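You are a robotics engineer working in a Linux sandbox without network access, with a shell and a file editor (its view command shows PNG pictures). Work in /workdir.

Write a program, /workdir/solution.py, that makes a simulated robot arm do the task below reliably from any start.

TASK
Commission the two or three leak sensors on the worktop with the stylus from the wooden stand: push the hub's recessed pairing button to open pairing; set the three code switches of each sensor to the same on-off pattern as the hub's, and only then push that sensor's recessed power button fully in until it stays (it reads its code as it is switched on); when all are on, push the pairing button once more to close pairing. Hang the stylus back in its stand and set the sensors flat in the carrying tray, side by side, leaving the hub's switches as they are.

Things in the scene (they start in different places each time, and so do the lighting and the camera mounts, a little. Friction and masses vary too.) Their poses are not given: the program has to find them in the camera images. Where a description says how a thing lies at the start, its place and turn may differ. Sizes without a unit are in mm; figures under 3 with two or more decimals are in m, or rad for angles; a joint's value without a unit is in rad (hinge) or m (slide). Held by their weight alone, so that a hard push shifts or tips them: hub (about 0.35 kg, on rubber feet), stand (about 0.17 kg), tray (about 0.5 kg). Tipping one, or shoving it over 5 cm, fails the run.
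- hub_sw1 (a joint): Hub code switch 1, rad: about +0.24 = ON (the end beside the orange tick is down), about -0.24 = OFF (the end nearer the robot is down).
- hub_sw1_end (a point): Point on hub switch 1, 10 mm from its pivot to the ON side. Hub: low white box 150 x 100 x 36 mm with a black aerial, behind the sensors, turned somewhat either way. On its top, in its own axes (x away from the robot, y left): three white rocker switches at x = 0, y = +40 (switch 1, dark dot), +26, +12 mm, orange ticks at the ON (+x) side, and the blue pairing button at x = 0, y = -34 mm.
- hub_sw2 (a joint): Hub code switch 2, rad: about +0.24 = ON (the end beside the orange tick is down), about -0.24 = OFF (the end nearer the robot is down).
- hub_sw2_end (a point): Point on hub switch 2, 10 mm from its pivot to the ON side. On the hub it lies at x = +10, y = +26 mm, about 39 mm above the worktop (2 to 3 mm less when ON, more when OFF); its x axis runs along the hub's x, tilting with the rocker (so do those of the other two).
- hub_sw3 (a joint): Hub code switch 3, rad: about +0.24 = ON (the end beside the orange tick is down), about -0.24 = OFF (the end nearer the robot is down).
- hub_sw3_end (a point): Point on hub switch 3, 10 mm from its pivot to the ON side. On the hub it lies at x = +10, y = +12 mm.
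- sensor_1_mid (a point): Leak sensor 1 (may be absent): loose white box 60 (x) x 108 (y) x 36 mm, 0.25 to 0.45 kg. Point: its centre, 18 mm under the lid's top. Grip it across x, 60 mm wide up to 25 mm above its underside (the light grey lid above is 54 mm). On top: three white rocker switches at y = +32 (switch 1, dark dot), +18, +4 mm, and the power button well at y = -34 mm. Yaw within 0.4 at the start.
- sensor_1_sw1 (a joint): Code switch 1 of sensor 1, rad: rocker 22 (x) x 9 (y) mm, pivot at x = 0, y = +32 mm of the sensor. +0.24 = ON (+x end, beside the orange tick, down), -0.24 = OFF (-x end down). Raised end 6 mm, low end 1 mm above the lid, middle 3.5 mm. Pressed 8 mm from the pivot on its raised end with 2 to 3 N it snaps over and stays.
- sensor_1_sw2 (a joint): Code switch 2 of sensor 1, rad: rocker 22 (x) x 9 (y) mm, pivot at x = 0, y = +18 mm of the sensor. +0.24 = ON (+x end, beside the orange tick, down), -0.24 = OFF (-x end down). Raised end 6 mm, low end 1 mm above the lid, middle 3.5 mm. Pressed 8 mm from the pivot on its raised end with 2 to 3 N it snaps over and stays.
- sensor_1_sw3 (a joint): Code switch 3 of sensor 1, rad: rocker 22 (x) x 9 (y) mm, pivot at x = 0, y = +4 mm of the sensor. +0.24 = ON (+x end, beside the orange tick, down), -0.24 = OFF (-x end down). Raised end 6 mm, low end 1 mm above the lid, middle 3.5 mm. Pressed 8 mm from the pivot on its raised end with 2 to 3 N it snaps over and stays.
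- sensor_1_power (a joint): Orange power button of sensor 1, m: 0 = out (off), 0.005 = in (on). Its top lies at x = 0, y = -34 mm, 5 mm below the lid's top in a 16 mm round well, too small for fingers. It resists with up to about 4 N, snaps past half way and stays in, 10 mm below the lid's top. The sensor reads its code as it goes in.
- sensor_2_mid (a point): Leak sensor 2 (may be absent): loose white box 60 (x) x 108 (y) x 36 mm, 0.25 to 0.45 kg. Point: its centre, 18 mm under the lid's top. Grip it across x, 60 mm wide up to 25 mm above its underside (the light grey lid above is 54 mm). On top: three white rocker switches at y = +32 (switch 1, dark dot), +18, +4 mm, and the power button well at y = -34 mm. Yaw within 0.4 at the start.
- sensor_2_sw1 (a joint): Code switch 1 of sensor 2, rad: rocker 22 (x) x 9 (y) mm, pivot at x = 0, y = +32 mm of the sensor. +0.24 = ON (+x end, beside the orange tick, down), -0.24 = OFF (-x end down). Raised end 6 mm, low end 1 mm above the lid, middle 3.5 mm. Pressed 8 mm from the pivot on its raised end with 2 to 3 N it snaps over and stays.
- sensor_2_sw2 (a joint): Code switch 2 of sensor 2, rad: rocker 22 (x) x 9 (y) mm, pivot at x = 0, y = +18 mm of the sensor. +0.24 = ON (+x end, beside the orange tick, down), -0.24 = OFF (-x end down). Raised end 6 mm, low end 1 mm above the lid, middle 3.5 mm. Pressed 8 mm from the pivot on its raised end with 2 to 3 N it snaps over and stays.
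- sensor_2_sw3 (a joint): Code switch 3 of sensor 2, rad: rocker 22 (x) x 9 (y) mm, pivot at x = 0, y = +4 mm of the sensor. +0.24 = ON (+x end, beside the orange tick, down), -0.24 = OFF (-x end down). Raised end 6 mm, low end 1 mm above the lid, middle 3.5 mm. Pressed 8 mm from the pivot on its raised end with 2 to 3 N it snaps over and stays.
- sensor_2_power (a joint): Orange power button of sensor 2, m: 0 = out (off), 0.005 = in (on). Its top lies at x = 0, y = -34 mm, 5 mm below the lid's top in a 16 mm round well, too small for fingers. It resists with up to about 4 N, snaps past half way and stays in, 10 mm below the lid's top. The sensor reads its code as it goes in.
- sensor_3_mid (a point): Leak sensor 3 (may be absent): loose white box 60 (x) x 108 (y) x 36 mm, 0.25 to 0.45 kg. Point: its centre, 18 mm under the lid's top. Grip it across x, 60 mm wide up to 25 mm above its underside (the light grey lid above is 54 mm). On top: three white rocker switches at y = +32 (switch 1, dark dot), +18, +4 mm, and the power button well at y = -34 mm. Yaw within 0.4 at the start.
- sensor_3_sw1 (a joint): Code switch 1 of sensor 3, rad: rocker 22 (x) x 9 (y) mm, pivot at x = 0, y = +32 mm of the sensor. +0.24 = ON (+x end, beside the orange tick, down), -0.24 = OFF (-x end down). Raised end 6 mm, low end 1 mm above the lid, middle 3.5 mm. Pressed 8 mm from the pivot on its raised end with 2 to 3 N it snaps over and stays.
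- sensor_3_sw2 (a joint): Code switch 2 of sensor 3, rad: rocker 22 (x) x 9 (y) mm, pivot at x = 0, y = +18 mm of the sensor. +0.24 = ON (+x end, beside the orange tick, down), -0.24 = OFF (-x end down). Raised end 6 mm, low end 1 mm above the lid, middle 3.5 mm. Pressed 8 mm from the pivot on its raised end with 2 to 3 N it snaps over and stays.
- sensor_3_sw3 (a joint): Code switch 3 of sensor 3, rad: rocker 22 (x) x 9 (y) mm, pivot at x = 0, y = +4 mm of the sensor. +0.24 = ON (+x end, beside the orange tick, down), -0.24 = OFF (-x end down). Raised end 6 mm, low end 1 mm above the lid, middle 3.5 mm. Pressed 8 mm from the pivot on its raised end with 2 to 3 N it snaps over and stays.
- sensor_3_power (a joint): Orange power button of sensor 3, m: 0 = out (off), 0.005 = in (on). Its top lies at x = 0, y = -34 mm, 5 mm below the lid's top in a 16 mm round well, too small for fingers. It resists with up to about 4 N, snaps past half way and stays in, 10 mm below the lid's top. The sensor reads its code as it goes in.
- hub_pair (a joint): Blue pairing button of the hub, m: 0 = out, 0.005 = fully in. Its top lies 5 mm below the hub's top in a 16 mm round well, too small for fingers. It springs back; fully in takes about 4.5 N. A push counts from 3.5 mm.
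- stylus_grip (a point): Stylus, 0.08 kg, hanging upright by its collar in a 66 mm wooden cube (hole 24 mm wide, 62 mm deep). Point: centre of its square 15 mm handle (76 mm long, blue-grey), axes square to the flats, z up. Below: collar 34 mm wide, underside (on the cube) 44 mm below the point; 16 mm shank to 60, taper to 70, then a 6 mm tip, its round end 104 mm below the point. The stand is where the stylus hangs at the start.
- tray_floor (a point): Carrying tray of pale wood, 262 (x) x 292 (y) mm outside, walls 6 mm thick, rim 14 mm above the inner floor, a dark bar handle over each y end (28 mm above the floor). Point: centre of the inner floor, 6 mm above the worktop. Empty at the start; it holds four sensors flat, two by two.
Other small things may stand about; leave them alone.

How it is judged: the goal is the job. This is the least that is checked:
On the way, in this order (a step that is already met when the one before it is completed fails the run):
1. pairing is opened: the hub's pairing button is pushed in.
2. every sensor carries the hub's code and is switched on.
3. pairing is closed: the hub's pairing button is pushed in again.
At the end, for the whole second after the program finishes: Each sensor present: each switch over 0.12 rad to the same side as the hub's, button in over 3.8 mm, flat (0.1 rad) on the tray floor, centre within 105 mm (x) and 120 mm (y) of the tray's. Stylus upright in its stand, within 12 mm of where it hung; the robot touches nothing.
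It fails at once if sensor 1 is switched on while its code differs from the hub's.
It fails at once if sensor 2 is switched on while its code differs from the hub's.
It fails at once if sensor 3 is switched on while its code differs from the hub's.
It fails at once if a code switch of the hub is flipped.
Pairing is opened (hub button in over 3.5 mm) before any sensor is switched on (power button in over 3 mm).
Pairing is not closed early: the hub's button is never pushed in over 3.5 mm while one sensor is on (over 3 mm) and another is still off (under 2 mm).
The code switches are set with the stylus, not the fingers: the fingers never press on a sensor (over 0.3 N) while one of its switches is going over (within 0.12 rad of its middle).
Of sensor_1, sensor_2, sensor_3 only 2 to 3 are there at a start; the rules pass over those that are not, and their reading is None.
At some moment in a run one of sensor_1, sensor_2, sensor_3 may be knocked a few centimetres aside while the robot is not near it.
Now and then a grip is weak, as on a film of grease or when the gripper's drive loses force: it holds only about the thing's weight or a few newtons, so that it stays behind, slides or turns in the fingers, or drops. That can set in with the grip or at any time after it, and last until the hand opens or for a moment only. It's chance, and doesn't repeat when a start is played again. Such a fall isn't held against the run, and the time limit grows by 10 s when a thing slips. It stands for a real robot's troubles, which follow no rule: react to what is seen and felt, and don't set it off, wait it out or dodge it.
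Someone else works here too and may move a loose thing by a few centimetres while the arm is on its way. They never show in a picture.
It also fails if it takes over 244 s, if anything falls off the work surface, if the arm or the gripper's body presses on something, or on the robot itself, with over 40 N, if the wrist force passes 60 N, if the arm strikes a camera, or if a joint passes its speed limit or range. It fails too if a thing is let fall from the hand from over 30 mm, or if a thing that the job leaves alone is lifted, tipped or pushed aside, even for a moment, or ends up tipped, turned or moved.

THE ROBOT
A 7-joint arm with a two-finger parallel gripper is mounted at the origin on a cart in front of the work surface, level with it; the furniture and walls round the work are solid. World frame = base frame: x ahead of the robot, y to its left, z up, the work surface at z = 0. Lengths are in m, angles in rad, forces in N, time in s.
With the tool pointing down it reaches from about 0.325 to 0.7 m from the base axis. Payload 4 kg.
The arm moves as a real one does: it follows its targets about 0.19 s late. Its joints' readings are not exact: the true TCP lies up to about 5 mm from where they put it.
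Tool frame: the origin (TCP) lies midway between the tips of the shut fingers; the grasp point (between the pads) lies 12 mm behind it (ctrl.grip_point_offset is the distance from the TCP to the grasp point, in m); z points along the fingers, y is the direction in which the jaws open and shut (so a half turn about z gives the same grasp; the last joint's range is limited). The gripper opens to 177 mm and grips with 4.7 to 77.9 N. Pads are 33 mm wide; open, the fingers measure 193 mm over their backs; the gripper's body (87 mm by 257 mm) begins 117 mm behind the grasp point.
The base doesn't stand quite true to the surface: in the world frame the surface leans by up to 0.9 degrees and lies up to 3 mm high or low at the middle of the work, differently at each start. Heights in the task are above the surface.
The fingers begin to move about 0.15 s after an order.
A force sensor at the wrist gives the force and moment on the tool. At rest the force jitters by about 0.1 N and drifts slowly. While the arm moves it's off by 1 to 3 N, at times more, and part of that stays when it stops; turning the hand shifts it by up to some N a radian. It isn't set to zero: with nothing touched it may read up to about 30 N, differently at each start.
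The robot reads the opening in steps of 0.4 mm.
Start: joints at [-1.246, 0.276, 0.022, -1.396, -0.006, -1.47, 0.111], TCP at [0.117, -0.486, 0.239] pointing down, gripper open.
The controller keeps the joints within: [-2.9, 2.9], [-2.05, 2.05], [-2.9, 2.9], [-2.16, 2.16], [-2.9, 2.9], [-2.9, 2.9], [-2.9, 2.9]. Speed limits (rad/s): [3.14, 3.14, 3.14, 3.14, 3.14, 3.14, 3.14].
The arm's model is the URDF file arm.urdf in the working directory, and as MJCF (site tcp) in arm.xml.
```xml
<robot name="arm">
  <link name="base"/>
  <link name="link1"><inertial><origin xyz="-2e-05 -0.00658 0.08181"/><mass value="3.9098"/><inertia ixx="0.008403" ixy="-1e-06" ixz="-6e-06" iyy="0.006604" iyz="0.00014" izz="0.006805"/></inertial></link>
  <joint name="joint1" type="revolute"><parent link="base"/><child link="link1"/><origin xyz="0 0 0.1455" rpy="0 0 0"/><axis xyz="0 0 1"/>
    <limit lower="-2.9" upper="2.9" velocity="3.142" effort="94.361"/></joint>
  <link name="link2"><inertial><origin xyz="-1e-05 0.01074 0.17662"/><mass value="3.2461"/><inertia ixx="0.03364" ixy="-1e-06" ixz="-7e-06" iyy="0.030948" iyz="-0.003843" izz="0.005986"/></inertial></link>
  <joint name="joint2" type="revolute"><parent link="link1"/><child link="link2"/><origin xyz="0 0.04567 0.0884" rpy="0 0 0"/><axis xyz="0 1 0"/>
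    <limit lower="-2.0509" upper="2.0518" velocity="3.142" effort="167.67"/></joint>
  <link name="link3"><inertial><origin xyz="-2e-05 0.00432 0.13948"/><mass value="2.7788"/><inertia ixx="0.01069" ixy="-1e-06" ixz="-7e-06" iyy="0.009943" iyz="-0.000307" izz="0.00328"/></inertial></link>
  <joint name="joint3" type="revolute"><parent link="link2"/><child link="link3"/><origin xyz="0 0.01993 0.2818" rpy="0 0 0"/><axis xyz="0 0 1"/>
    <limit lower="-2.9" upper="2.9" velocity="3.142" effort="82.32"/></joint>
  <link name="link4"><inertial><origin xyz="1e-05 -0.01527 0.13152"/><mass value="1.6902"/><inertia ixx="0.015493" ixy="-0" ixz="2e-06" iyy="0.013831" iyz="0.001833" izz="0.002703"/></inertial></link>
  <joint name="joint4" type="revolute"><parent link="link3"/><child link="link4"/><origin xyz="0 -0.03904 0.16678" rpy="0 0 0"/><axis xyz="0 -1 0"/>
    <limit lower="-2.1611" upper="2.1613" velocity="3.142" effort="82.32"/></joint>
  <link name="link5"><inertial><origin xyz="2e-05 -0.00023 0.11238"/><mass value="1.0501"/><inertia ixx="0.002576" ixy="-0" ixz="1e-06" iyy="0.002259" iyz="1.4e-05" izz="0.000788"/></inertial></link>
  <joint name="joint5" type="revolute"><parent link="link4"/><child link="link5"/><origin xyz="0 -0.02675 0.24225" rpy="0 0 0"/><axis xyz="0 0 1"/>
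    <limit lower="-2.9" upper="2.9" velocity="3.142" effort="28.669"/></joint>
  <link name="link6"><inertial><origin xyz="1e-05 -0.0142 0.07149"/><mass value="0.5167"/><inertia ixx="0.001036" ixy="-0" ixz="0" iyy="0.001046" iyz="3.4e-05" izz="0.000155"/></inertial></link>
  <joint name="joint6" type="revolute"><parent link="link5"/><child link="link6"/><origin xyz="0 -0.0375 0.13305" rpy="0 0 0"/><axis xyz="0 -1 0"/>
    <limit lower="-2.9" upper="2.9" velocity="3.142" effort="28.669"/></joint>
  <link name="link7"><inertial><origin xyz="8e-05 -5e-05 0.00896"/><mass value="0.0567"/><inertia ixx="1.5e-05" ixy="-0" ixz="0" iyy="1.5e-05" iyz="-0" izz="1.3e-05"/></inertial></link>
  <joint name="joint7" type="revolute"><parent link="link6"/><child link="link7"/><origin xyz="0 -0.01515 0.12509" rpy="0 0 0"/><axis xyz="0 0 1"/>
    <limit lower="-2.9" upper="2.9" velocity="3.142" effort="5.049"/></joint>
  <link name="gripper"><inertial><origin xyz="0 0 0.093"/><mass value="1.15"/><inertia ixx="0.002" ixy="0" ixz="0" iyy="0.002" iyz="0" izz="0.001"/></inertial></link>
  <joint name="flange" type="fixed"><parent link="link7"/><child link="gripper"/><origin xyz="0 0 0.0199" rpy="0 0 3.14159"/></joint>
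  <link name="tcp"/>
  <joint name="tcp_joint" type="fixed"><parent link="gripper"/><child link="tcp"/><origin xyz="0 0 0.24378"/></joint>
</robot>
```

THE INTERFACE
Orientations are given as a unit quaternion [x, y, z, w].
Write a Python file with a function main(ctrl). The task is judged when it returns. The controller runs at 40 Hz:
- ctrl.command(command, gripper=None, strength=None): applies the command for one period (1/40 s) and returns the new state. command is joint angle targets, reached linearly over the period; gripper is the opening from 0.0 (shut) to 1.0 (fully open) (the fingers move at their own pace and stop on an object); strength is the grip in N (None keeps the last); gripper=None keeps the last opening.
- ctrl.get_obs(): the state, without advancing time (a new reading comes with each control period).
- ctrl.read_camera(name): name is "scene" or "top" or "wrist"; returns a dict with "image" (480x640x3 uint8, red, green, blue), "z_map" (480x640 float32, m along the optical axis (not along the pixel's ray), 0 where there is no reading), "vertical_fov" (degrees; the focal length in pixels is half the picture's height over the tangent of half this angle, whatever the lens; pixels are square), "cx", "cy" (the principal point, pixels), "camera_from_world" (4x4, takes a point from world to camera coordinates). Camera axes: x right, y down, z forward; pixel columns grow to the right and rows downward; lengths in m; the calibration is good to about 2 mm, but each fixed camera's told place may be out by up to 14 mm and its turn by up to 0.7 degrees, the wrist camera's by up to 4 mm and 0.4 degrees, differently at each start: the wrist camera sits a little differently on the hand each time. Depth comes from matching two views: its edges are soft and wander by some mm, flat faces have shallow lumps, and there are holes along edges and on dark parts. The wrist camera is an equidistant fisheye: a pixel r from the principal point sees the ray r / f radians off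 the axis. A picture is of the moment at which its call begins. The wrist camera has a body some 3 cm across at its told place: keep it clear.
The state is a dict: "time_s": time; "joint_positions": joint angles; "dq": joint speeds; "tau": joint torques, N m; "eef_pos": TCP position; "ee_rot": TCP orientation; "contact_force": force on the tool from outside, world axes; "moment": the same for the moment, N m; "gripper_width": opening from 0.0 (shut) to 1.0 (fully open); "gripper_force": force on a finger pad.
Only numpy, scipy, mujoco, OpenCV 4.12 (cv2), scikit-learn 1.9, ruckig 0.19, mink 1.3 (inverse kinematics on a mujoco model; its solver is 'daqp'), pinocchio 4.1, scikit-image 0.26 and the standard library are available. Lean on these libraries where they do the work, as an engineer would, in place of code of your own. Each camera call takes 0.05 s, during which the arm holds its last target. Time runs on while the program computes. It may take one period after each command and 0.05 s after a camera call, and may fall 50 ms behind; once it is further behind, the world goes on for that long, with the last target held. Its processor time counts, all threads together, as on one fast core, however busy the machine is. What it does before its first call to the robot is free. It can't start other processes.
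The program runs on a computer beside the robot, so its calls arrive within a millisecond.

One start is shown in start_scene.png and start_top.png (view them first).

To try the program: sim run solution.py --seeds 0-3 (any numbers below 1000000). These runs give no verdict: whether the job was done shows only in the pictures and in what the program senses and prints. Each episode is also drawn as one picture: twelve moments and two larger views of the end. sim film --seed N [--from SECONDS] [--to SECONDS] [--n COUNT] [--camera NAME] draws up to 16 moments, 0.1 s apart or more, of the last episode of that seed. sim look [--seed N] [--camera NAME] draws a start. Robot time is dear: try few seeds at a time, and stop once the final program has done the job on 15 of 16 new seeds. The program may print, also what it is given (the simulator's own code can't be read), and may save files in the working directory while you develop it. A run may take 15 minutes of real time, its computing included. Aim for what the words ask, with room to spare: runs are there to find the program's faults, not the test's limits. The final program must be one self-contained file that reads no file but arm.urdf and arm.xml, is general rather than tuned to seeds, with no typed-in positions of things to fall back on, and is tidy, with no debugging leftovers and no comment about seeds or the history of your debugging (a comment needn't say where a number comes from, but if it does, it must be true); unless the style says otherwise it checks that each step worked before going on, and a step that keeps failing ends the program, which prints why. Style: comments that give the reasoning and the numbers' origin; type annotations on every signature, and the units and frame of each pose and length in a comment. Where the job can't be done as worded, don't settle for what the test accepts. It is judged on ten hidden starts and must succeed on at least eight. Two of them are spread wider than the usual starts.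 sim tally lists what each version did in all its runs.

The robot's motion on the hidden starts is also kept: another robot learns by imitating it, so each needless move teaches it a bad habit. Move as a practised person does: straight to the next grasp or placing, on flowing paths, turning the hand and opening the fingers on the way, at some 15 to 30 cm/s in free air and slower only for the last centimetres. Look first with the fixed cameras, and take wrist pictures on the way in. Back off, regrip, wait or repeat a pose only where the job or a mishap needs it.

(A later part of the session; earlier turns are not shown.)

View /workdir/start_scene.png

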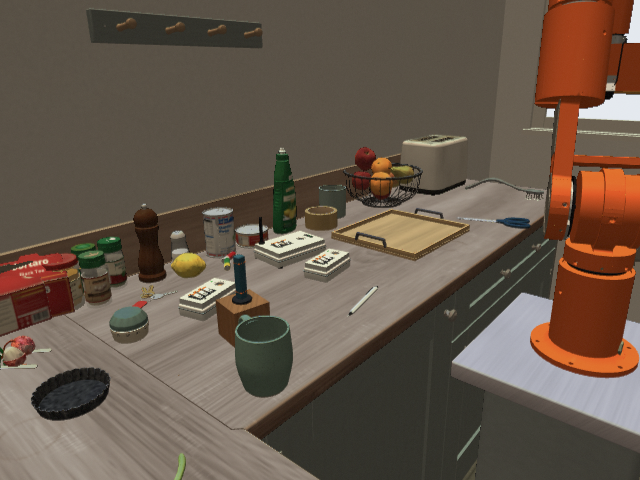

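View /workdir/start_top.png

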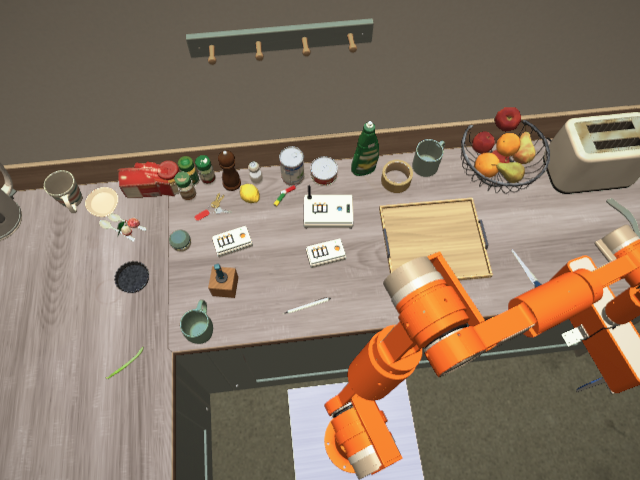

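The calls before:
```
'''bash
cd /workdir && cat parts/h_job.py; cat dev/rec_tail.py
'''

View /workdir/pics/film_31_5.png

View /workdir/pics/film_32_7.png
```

```text
# ---------------------------------------------------------------------------------------------------
# The job
# ---------------------------------------------------------------------------------------------------
TRIES = 6
# Leaning the hand by this much (rad) about the upright stylus lets the camera see past the collar.
STYLUS_LEAN = np.radians(20)
STYLUS_GRIP_HEIGHT = 26 * MM  # of the grasp point above the collar; the pads' lower corner stays 9 mm off it
STYLUS_OPENING = 50 * MM
POISE = 10 * MM  # tip above a lid before and after a press: 4 mm clear of the rockers
ROCKER_ARM = 7 * MM  # of a press from the pivot, which leaves 4 mm to the rocker's end
ROCKER_HIGH, ROCKER_LOW = 3.5 * MM + 0.24 * ROCKER_ARM, 3.5 * MM - 0.24 * ROCKER_ARM  # its height there
# Forces (N) that end a press. At creeping speed a rocker was measured to resist with up to 5 N before it
# snaps and a power button with up to 7 N; the pairing button is fully in at 4.5 N by the task.
ROCKER_FORCE, POWER_FORCE, PAIRING_FORCE = 6.0, 10.0, 7.0
# Two by two (m, tray frame), with 40 mm between neighbours for the fingers. The far row comes first, so
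# that nothing is carried over what is already there.
SLOTS = [(0.05, -0.062), (0.05, 0.062), (-0.05, 0.062), (-0.05, -0.062)]


class Job:
    """The steps of the task, each with its check."""

    def __init__(self, ctrl: Any) -> None:
        self.hand = Hand(ctrl)
        self.arm, self.scene = self.hand.arm, self.hand.scene
        self.grasp_point = np.array([0.0, 0.0, -ctrl.grip_point_offset])  # m, tool frame
        self.handle_yaw: float | None = None  # rad, world: of a flat of the handle, once the robot has hung it
        self.stowed: list[Thing] = []
        self.astray: Thing | None = None  # a sensor that has to be looked for after a mishap

    def run(self) -> None:
        """Do the whole task."""
        scene = self.scene
        self.attempt("taking the stylus", self.ready_stylus)
        self.attempt("opening pairing", self.push_pairing_button)
        self.attempt("reading the hub's code", self.read_hub)
        # Working from left to right, back to the hub, keeps the next sensor in the camera's sight.
        for sensor in sorted(scene.sensors, key=lambda sensor: -sensor.place[1]):
            self.attempt("commissioning a sensor", lambda: self.commission(sensor))
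        self.attempt("closing pairing", self.push_pairing_button)
        self.attempt("hanging up the stylus", self.put_stylus_away)
        while len(self.stowed) < len(scene.sensors):
            self.attempt("putting a sensor in the tray", self.stow_next)
        self.arm.go(raised(self.arm.goal, 0.07), 0.2)
        self.arm.follow(-LAG)
        if any((sensor.code != scene.hub.code).any() for sensor in scene.sensors):
            raise GiveUp("a sensor in the tray no longer shows the hub's code")
        print(f"Done: {len(scene.sensors)} sensors carry the code {(scene.hub.code > 0).astype(int)} and lie in the tray.")

    def attempt(self, name: str, step: Callable[[], None]) -> None:
        """Run a step until it works. Each step begins by putting right what a mishap may have left."""
        for _ in range(TRIES):
            try:
                return step()
            except Mishap as mishap:
                self.arm.brake()
                print(f"{self.arm.state['time_s']:.1f} s, {name}: {mishap}")
        raise GiveUp(f"{name} failed {TRIES} times")

    # -- Taking and hanging the stylus ----------------------------------------------------------------

    def ready_stylus(self) -> None:
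        """See to it that the stylus is in the hand, gripped afresh if it has slipped."""
        hand = self.hand
        if hand.trusted is None or hand.stylus_slip() > SLIP:
            self.put_stylus_away()
            self.take_stylus()

    def put_stylus_away(self) -> None:
        """See to it that the stylus hangs in its stand, wherever it is now."""
        while not self.scene.stylus_in_stand:
            if self.hand.hold is None:
                self.pick_up_stylus()
            else:
                self.hang_stylus()

    def take_stylus(self) -> None:
        """Take the stylus from its stand."""
        hand, arm, stand = self.hand, self.arm, self.scene.stand
        drop = HANDLE_LENGTH - STYLUS_GRIP_HEIGHT + 0.025  # m: before it the fingertips are above the handle

        def aim(view: View | None) -> Array | None:
            collar = stand.place + UP * COLLAR_THICKNESS if view is None else find_hanging_stylus(view, stand)
            if collar is None:
                return None
            # At the start the handle's flats are square to the stand's. Of the four ways to grip them, take
            # the one that stays about CAMERA_RIGHT but spares the last joint, whose limit is on that side.
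            flat, wish = stand.yaw if self.handle_yaw is None else self.handle_yaw, CAMERA_RIGHT + 0.25
            heading = wish + (flat - wish + np.pi / 4) % (np.pi / 2) - np.pi / 4
            return raised(pose_with(self.grasp_point, collar + UP * STYLUS_GRIP_HEIGHT, heading, STYLUS_LEAN), drop)

        hand.next_opening = STYLUS_OPENING
        hand.journey(stand, aim, 8 * MM)
        hand.lower(raised(arm.goal, -drop), 0.13)
        if len(self.scene.sensors) < 3:  # At the start the arm may have hidden one.
            arm.opening = 0.0
            self.scene.add_sensors(arm.look_from_top())
            arm.opening = STYLUS_OPENING
        hand.grip(HANDLE_WIDTH)
        hold = find_hold(arm.look())
        if hold is None:
            hand.let_go(STYLUS_OPENING)
            raise Mishap("the stylus is not seen between the pads")
        hand.hold = hand.trusted = Hold(hold.tip, STYLUS_LEAN)
        hand.exit_height = arm.goal[2] + COLLAR_TO_TIP + 6 * MM  # 12 mm more than the tip is deep in the hole
        self.scene.stylus_in_stand = False

    def tip_pose(self, thing: Thing, spot: Any, heading: float) -> Array:
        """Hand pose with the stylus upright and the end of its tip at `spot` (m, thing frame)."""
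        hold = self.hand.hold
        return pose_with(hold.tip, out_of(thing.frame, spot) + UP * TIP_RADIUS, heading, hold.lean)

    def tip_in(self, thing: Thing) -> Array:
        """Where the end of the tip is now (m, thing frame)."""
        return into(thing.frame, out_of(self.arm.tool, self.hand.hold.tip) - UP * TIP_RADIUS)

    def bring_tip(self, thing: Thing, spot: Callable[[bool], Any], depth: float) -> None:
        """Bring the tip to `spot` (m, thing frame), heading so that it can go on down to the height `depth` (m).

        `spot` is asked again after each picture, and told whether that was the last.
        """
        heading = float(np.clip(self.arm.goal[3], CAMERA_RIGHT - 0.45, CAMERA_RIGHT + 0.45))
        headings = heading + np.radians([0, -15, 15, -30, 30, -45, 45, -60, 60, 90])
        heading = self.hand.choose(Stance(each, self.tip_pose(thing, (*spot(False)[:2], depth), each), HANDLE_WIDTH)
                                   for each in headings).key
        self.hand.journey(thing, lambda view: self.tip_pose(thing, spot(view is not None), heading))

    def hang_stylus(self) -> None:
        """Hang the stylus in its stand and let go."""
        hand, arm, stand = self.hand, self.arm, self.scene.stand
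        seat = COLLAR_THICKNESS - COLLAR_TO_TIP  # m, stand frame: height of the tip when it hangs
        hand.trusted = None  # From here on a slip is only followed; there is nothing better to do than hang it.
        tip = self.tip_in(stand)
        if tip[2] > 0 or np.linalg.norm(tip[:2]) > 0.012:  # If it stayed behind, it is still in the hole.
            self.bring_tip(stand, lambda _: (0, 0, 0.015), seat)
        hand.exit_height = self.tip_pose(stand, (0, 0, 0.01), arm.goal[3])[2]
        hand.touch_down(self.tip_pose(stand, (0, 0, seat), arm.goal[3]), 2 * MM, 1.5)
        hand.look()
        if self.tip_in(stand)[2] > seat + 8 * MM:
            raise Mishap("the stylus did not go into the hole")
        hand.let_go(STYLUS_OPENING)
        hand.exit_height = stand.place[2] + COLLAR_THICKNESS + HANDLE_LENGTH + 0.01
        self.handle_yaw, hand.dropped_at = arm.goal[3], stand.place
        self.scene.stylus_in_stand = stylus_hangs(arm.look(), stand)
        if not self.scene.stylus_in_stand:
            raise Mishap("the stylus is not seen hanging")

    def pick_up_stylus(self) -> None:
        """Find the stylus after it has left the fingers, and grip it unless it has stayed in the stand."""
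        hand, arm, scene = self.hand, self.arm, self.scene
        lying = None
        for view in hand.look_down_on(hand.dropped_at):
            if scene.see(view, scene.stand) and stylus_hangs(view, scene.stand):
                scene.stylus_in_stand = True
                return
            if (lying := find_fallen_stylus(view)) is not None:
                break
        if lying is None:
            raise GiveUp("the stylus has fallen and cannot be found")
        hand.dropped_at, drop = lying[:3, 3], 0.04

        def stances() -> Iterator[Stance]:
            # Gripped aslant from the handle's end, it can be hung with the hand leaning as much. Where that
            # is barred it is gripped square, from either side, and laid down better first.
            for (turn, lean), opening, along in product(((0, 60), (0, 70), (0, 50), (0, 90), (180, 90)),
                                                        (40 * MM, 28 * MM), (32 * MM, 50 * MM, 22 * MM)):
                rotation = tool_frame(np.radians([0, 0, 0, turn, lean - 90, 0]))[:3, :3]
                # The pads' lower corner goes 6 mm below the axis, which lies at least 7.5 mm above the worktop.
                height = PAD_HALF_WIDTH * np.cos(np.radians(lean)) - 6 * MM
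                tool = lying @ make_frame(rotation, np.array([-along, 0, height]))
                yield Stance((turn, lean, opening, along), hand_pose(tool), opening)

        stance = hand.choose(stances())

        def aim(view: View | None) -> Array:
            nonlocal lying, stance
            if view is not None and (again := find_fallen_stylus(view)) is not None:
                lying = again
                stance = hand.choose(stances(), kept=stance.key)
            hand.next_opening = stance.opening
            return raised(stance.pose, drop)

        hand.journey(None, aim)
        hand.lower(stance.pose, 0.06)
        hand.grip(HANDLE_WIDTH)
        if stance.key[1] == 90:
            self.turn_stylus_round(lying)
            return
        hand.hold = find_hold(arm.look())
        if hand.hold is None:
            hand.let_go(stance.opening)
            raise Mishap("the stylus is not seen between the pads")

    def turn_stylus_round(self, lying: Array) -> None:
        """Lay the stylus, gripped square where it lay (frame `lying`), in the empty tray with its tip to the right."""
        hand, tray, drop = self.hand, self.scene.tray, 0.04
        in_tool = np.linalg.inv(self.arm.tool) @ lying
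        hand.hold = Hold(out_of(in_tool, (COLLAR_TO_TIP - TIP_RADIUS, 0, 0)), float(np.arctan2(*in_tool[::2, 0])))
        resting = make_frame(turned(CAMERA_RIGHT), np.array([0, -0.02, TRAY_FLOOR - TRAY_RIM + COLLAR_RADIUS]))

        def pose() -> Array:
            return hand_pose(tray.frame @ resting @ np.linalg.inv(in_tool))

        hand.travel(raised(pose(), drop))
        self.arm.follow(LAST_LOOK)
        hand.exit_height = self.arm.goal[2]
        try:
            hand.touch_down(pose(), 8 * MM, 1.5)
        finally:
            hand.let_go(STYLUS_OPENING)
            hand.dropped_at = out_of(tray.frame, resting[:3, 3])

    # -- Pressing -------------------------------------------------------------------------------------

    def press(self, box: Thing, spot: Any, top: float, bottom: float, force: float) -> None:
        """Push down at `spot` from height `top` to `bottom` (m, thing frame), until `force` (N) is felt."""
        hand, heading = self.hand, self.arm.goal[3]
        hand.exit_height = self.tip_pose(box, (*spot[:2], POISE), heading)[2]
        try:
            hand.touch_down(self.tip_pose(box, (*spot[:2], bottom), heading), top - bottom + 2 * MM, force)
        finally:
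            view = hand.look()  # The depth reached counts only with the stylus where it now is in the hand.
        self.scene.see(view, box, 0.015, 0.1)
        short = self.tip_in(box)[2] - bottom
        DEBUG(f"  t={self.arm.state['time_s']:.1f} press {box.kind.name} {np.array(spot[:2]) / MM} short {short / MM:.1f}")
        if short > 2.5 * MM:
            raise Mishap(f"the tip stopped {short / MM:.0f} mm short on the {box.kind.name}")

    def push_pairing_button(self) -> None:
        """Push the hub's button fully in."""
        self.ready_stylus()
        self.bring_tip(self.scene.hub, lambda _: (0, BUTTON_Y, POISE), BUTTON_IN)
        self.press(self.scene.hub, (0, BUTTON_Y), BUTTON_OUT, BUTTON_IN, PAIRING_FORCE)

    def read_hub(self) -> None:
        """Make sure of the hub's code; normally the pictures taken in passing have shown it several times."""
        hub = self.scene.hub
        if np.abs(hub.evidence).min() < 4 * MM:  # more than one reading can give
            self.hand.search(hub)
            raise Mishap("a rocker has not been seen clearly yet")

    def commission(self, sensor: Thing) -> None:
        """Set a sensor's rockers like the hub's, see that they are, and only then switch it on."""
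        self.ready_stylus()
        wanted, pressed = self.scene.hub.code, None

        def spot(last: bool) -> tuple[float, float, float]:
            code = sensor.code
            if not last and pressed is not None and code[pressed] == 0:
                code[pressed] = wanted[pressed]  # The hand sets off in trust, and looks on the way.
            if not code.all():
                return 0.0, sensor.rocker_y(0), 25 * MM  # From here the stylus hides none of them.
            wrong = np.flatnonzero(code != wanted)
            if len(wrong):
                return ROCKER_ARM * wanted[wrong[0]], sensor.rocker_y(wrong[0]), POISE
            return 0.0, BUTTON_Y, POISE

        for _ in range(3 + TRIES):
            self.bring_tip(sensor, spot, BUTTON_IN)
            place, pressed = spot(True), None
            if (sensor.code == wanted).all():
                self.press(sensor, place, BUTTON_OUT, BUTTON_IN, POWER_FORCE)
                return
            if sensor.code.all():
                pressed = np.flatnonzero(sensor.code != wanted)[0]
                sensor.evidence[pressed] = 0.0
                try:
                    self.press(sensor, place, ROCKER_HIGH, ROCKER_LOW, ROCKER_FORCE)
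                except Mishap:
                    sensor.evidence[:] = 0.0  # The tip may have strayed on to a neighbour.
                    raise
        raise GiveUp("a sensor's rockers cannot be set like the hub's")

    # -- Sensors into the tray ------------------------------------------------------------------------

    def stow_next(self) -> None:
        """Put the sensor that is in the hand, or else the one nearest the tray, into the tray."""
        hand, scene = self.hand, self.scene
        waiting = sorted((sensor for sensor in scene.sensors if sensor not in self.stowed),
                         key=lambda sensor: np.linalg.norm(sensor.place - scene.tray.place))
        if self.astray is not None:
            self.astray.frame[:2, 3] = (self.astray.place if hand.dropped_at is None else hand.dropped_at)[:2]
            hand.search(self.astray)
        sensor = hand.carried or self.astray or waiting[0]
        try:
            if hand.carried is None and not self.lies_tidily(sensor):
                self.take_sensor(sensor)
            if hand.carried is not None:
                self.place_sensor(sensor, [other for other in waiting if other is not sensor])
        except Mishap:
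            self.astray = None if hand.carried else sensor
            raise
        self.astray = None
        self.stowed.append(sensor)

    def lies_tidily(self, sensor: Thing) -> bool:
        """Whether a sensor lies flat on the tray's floor, square to its walls."""
        local = np.linalg.inv(self.scene.tray.frame) @ sensor.frame
        inside = (np.abs(local[:2, 3]) < (0.097, 0.088)).all()  # as far as the walls allow
        on_floor = abs(local[2, 3] - (TRAY_FLOOR + BOX_HEIGHT - TRAY_RIM)) < 5 * MM and local[2, 2] > np.cos(0.06)
        return bool(inside and on_floor and abs(local[0, 1]) < 0.12)

    def grasps(self, sensor: Thing) -> Iterator[Stance]:
        """Ways to take a sensor, the plainest first: across its width, in the middle, with the hand upright.

        Leaning keeps the gripper's body off the hanging stylus. The other choices are for a sensor that has
        been knocked against something; across its length is the last resort.
        """
        choices = [(cost + abs(lean) / 10 + (lean < 0) / 2 + abs(shift) / 10 + (play < 16), turn, lean, shift, play)
                   for (turn, cost), lean, shift, play in product(
                       ((-90, 0), (90, 4), (0, 6)), (0, 10, 20, 30, -10, -20, -30), (0, -12, 12, -24, 24, -34, 34), (16, 9))
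                   if turn != 0 or abs(shift) <= 12]
        # The pads reach to 9 mm above its underside, over pens and keys; less deep where it lies tilted.
        tilt = np.linalg.norm(sensor.frame[2, :2])
        for _, turn, lean, shift, play in sorted(choices):
            width = SENSOR.size[int(turn == 0)]
            rotation = tool_frame(np.radians([0, 0, 0, turn, lean, 0]))[:3, :3]
            height = (9 + 12 * tilt) * MM + PAD_HALF_WIDTH * abs(np.sin(np.radians(lean))) - BOX_HEIGHT
            tool = sensor.frame @ make_frame(rotation, turned(np.radians(turn)) @ (shift * MM, 0, height))
            yield Stance((width, turn, lean, shift, play), hand_pose(tool), width + play * MM)

    def take_sensor(self, sensor: Thing) -> None:
        """Grip a sensor where it lies."""
        hand, stance = self.hand, None

        def aim(_: View | None) -> Array:
            nonlocal stance
            stance = hand.choose(self.grasps(sensor), [sensor], stance and stance.key)
            hand.next_opening = stance.opening
            return stance.pose + np.r_[sensor.frame[:3, 2] * 0.045, 0, 0, 0]  # fingertips 18 mm over the lid

        hand.dropped_at = None
        hand.journey(sensor, aim)
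        hand.lower(stance.pose, 0.08)
        hand.grip(stance.key[0])
        hand.carried, hand.load = sensor, np.linalg.inv(self.arm.tool) @ sensor.frame
        hand.exit_height = self.arm.goal[2] + 0.012

    def placings(self) -> Iterator[Stance]:
        """Ways to set the carried sensor down: in its slot, or else as near to one as the others allow."""
        hand, tray = self.hand, self.scene.tray
        first = len(self.stowed) + 3 - len(self.scene.sensors)  # Two sensors go side by side in the near row.
        slots = SLOTS[first:] + SLOTS[:first]
        for (dx, dy), (x, y), turn in product(product((0, 0.015, -0.015, 0.03, -0.03), (0, 0.012, -0.012)), slots, (0, np.pi)):
            lid = make_frame(turned(turn), np.array([x + dx, y + dy, TRAY_FLOOR + BOX_HEIGHT - TRAY_RIM]))
            pose = hand_pose(tray.frame @ lid @ np.linalg.inv(hand.load))
            yield Stance((dx, dy, x, y, turn), pose, hand.gripped + 10 * MM)

    def place_sensor(self, sensor: Thing, waiting: list[Thing]) -> None:
        """Carry the gripped sensor to the tray and set it down; meanwhile check on those `waiting`."""
        hand, arm, scene, stance = self.hand, self.arm, self.scene, None

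        def aim(_: View | None) -> Array:
            nonlocal stance
            stance = hand.choose(self.placings(), kept=stance and stance.key)
            return raised(stance.pose, 0.025)

        hand.journey(scene.tray, aim, 8 * MM)
        hand.exit_height = arm.goal[2]
        hand.touch_down(stance.pose, 2.5 * MM, 3.0)
        hand.look()
        above = into(scene.tray.frame, out_of(sensor.frame, lattice(*SENSOR.blocks[0], 1.0)))[:, 2].min() + TRAY_RIM - TRAY_FLOOR
        DEBUG(f"  t={arm.state['time_s']:.1f} placed {above / MM:.1f}")
        if above > 6 * MM:
            raise Mishap("the sensor met something above the tray's floor")
        hand.let_go(stance.opening)
        hand.exit_height = sensor.place[2] + 0.012
        if not (scene.see_loose(arm.look(), sensor, 0.07) and self.lies_tidily(sensor)):
            raise Mishap("the sensor is not seen lying flat in the tray")
        if waiting:  # On the way back the gripper's body hides them from the wrist camera until late.
            scene.glance(arm.look_from_top(), [*waiting, scene.stand])


def main(ctrl: Any) -> None:
    """Do the job, or print why it could not be done."""
    try:
        Job(ctrl).run()
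    except GiveUp as reason:
        print(f"Stopped: {reason}.")

# ---- development recorder ----
import time, pickle as _pk, os as _os, traceback as _tb
np.set_printoptions(precision=2,suppress=True,linewidth=170)
_main=main
class _Rec:
    def __init__(s,c): s.c=c;s.log=[];s.pics=[];s.o=None;s.grip_point_offset=c.grip_point_offset
    def get_obs(s): s.o=s.c.get_obs();return s.o
    def command(s,q,g=None,st=None):
        s.o=s.c.command(q,g,st);s.log.append((np.array(q),g,s.o));return s.o
    def read_camera(s,n):
        c=s.c.read_camera(n);s.pics.append((n,c,s.o));return c
def main(ctrl):
    r=_Rec(ctrl)
    try: _main(r)
    except Exception: print(_tb.format_exc()[-900:])
    d=f'/workdir/data/r{time.time_ns()//10**6%10**9}';_os.makedirs(d);print('saved',d,len(r.pics),'end',r.o['time_s'])
    _pk.dump(r.log,open(d+'/log.pkl','wb'))
    for i,p in enumerate(r.pics): _pk.dump(p,open(f'{d}/{i:03d}.pkl','wb'))
```

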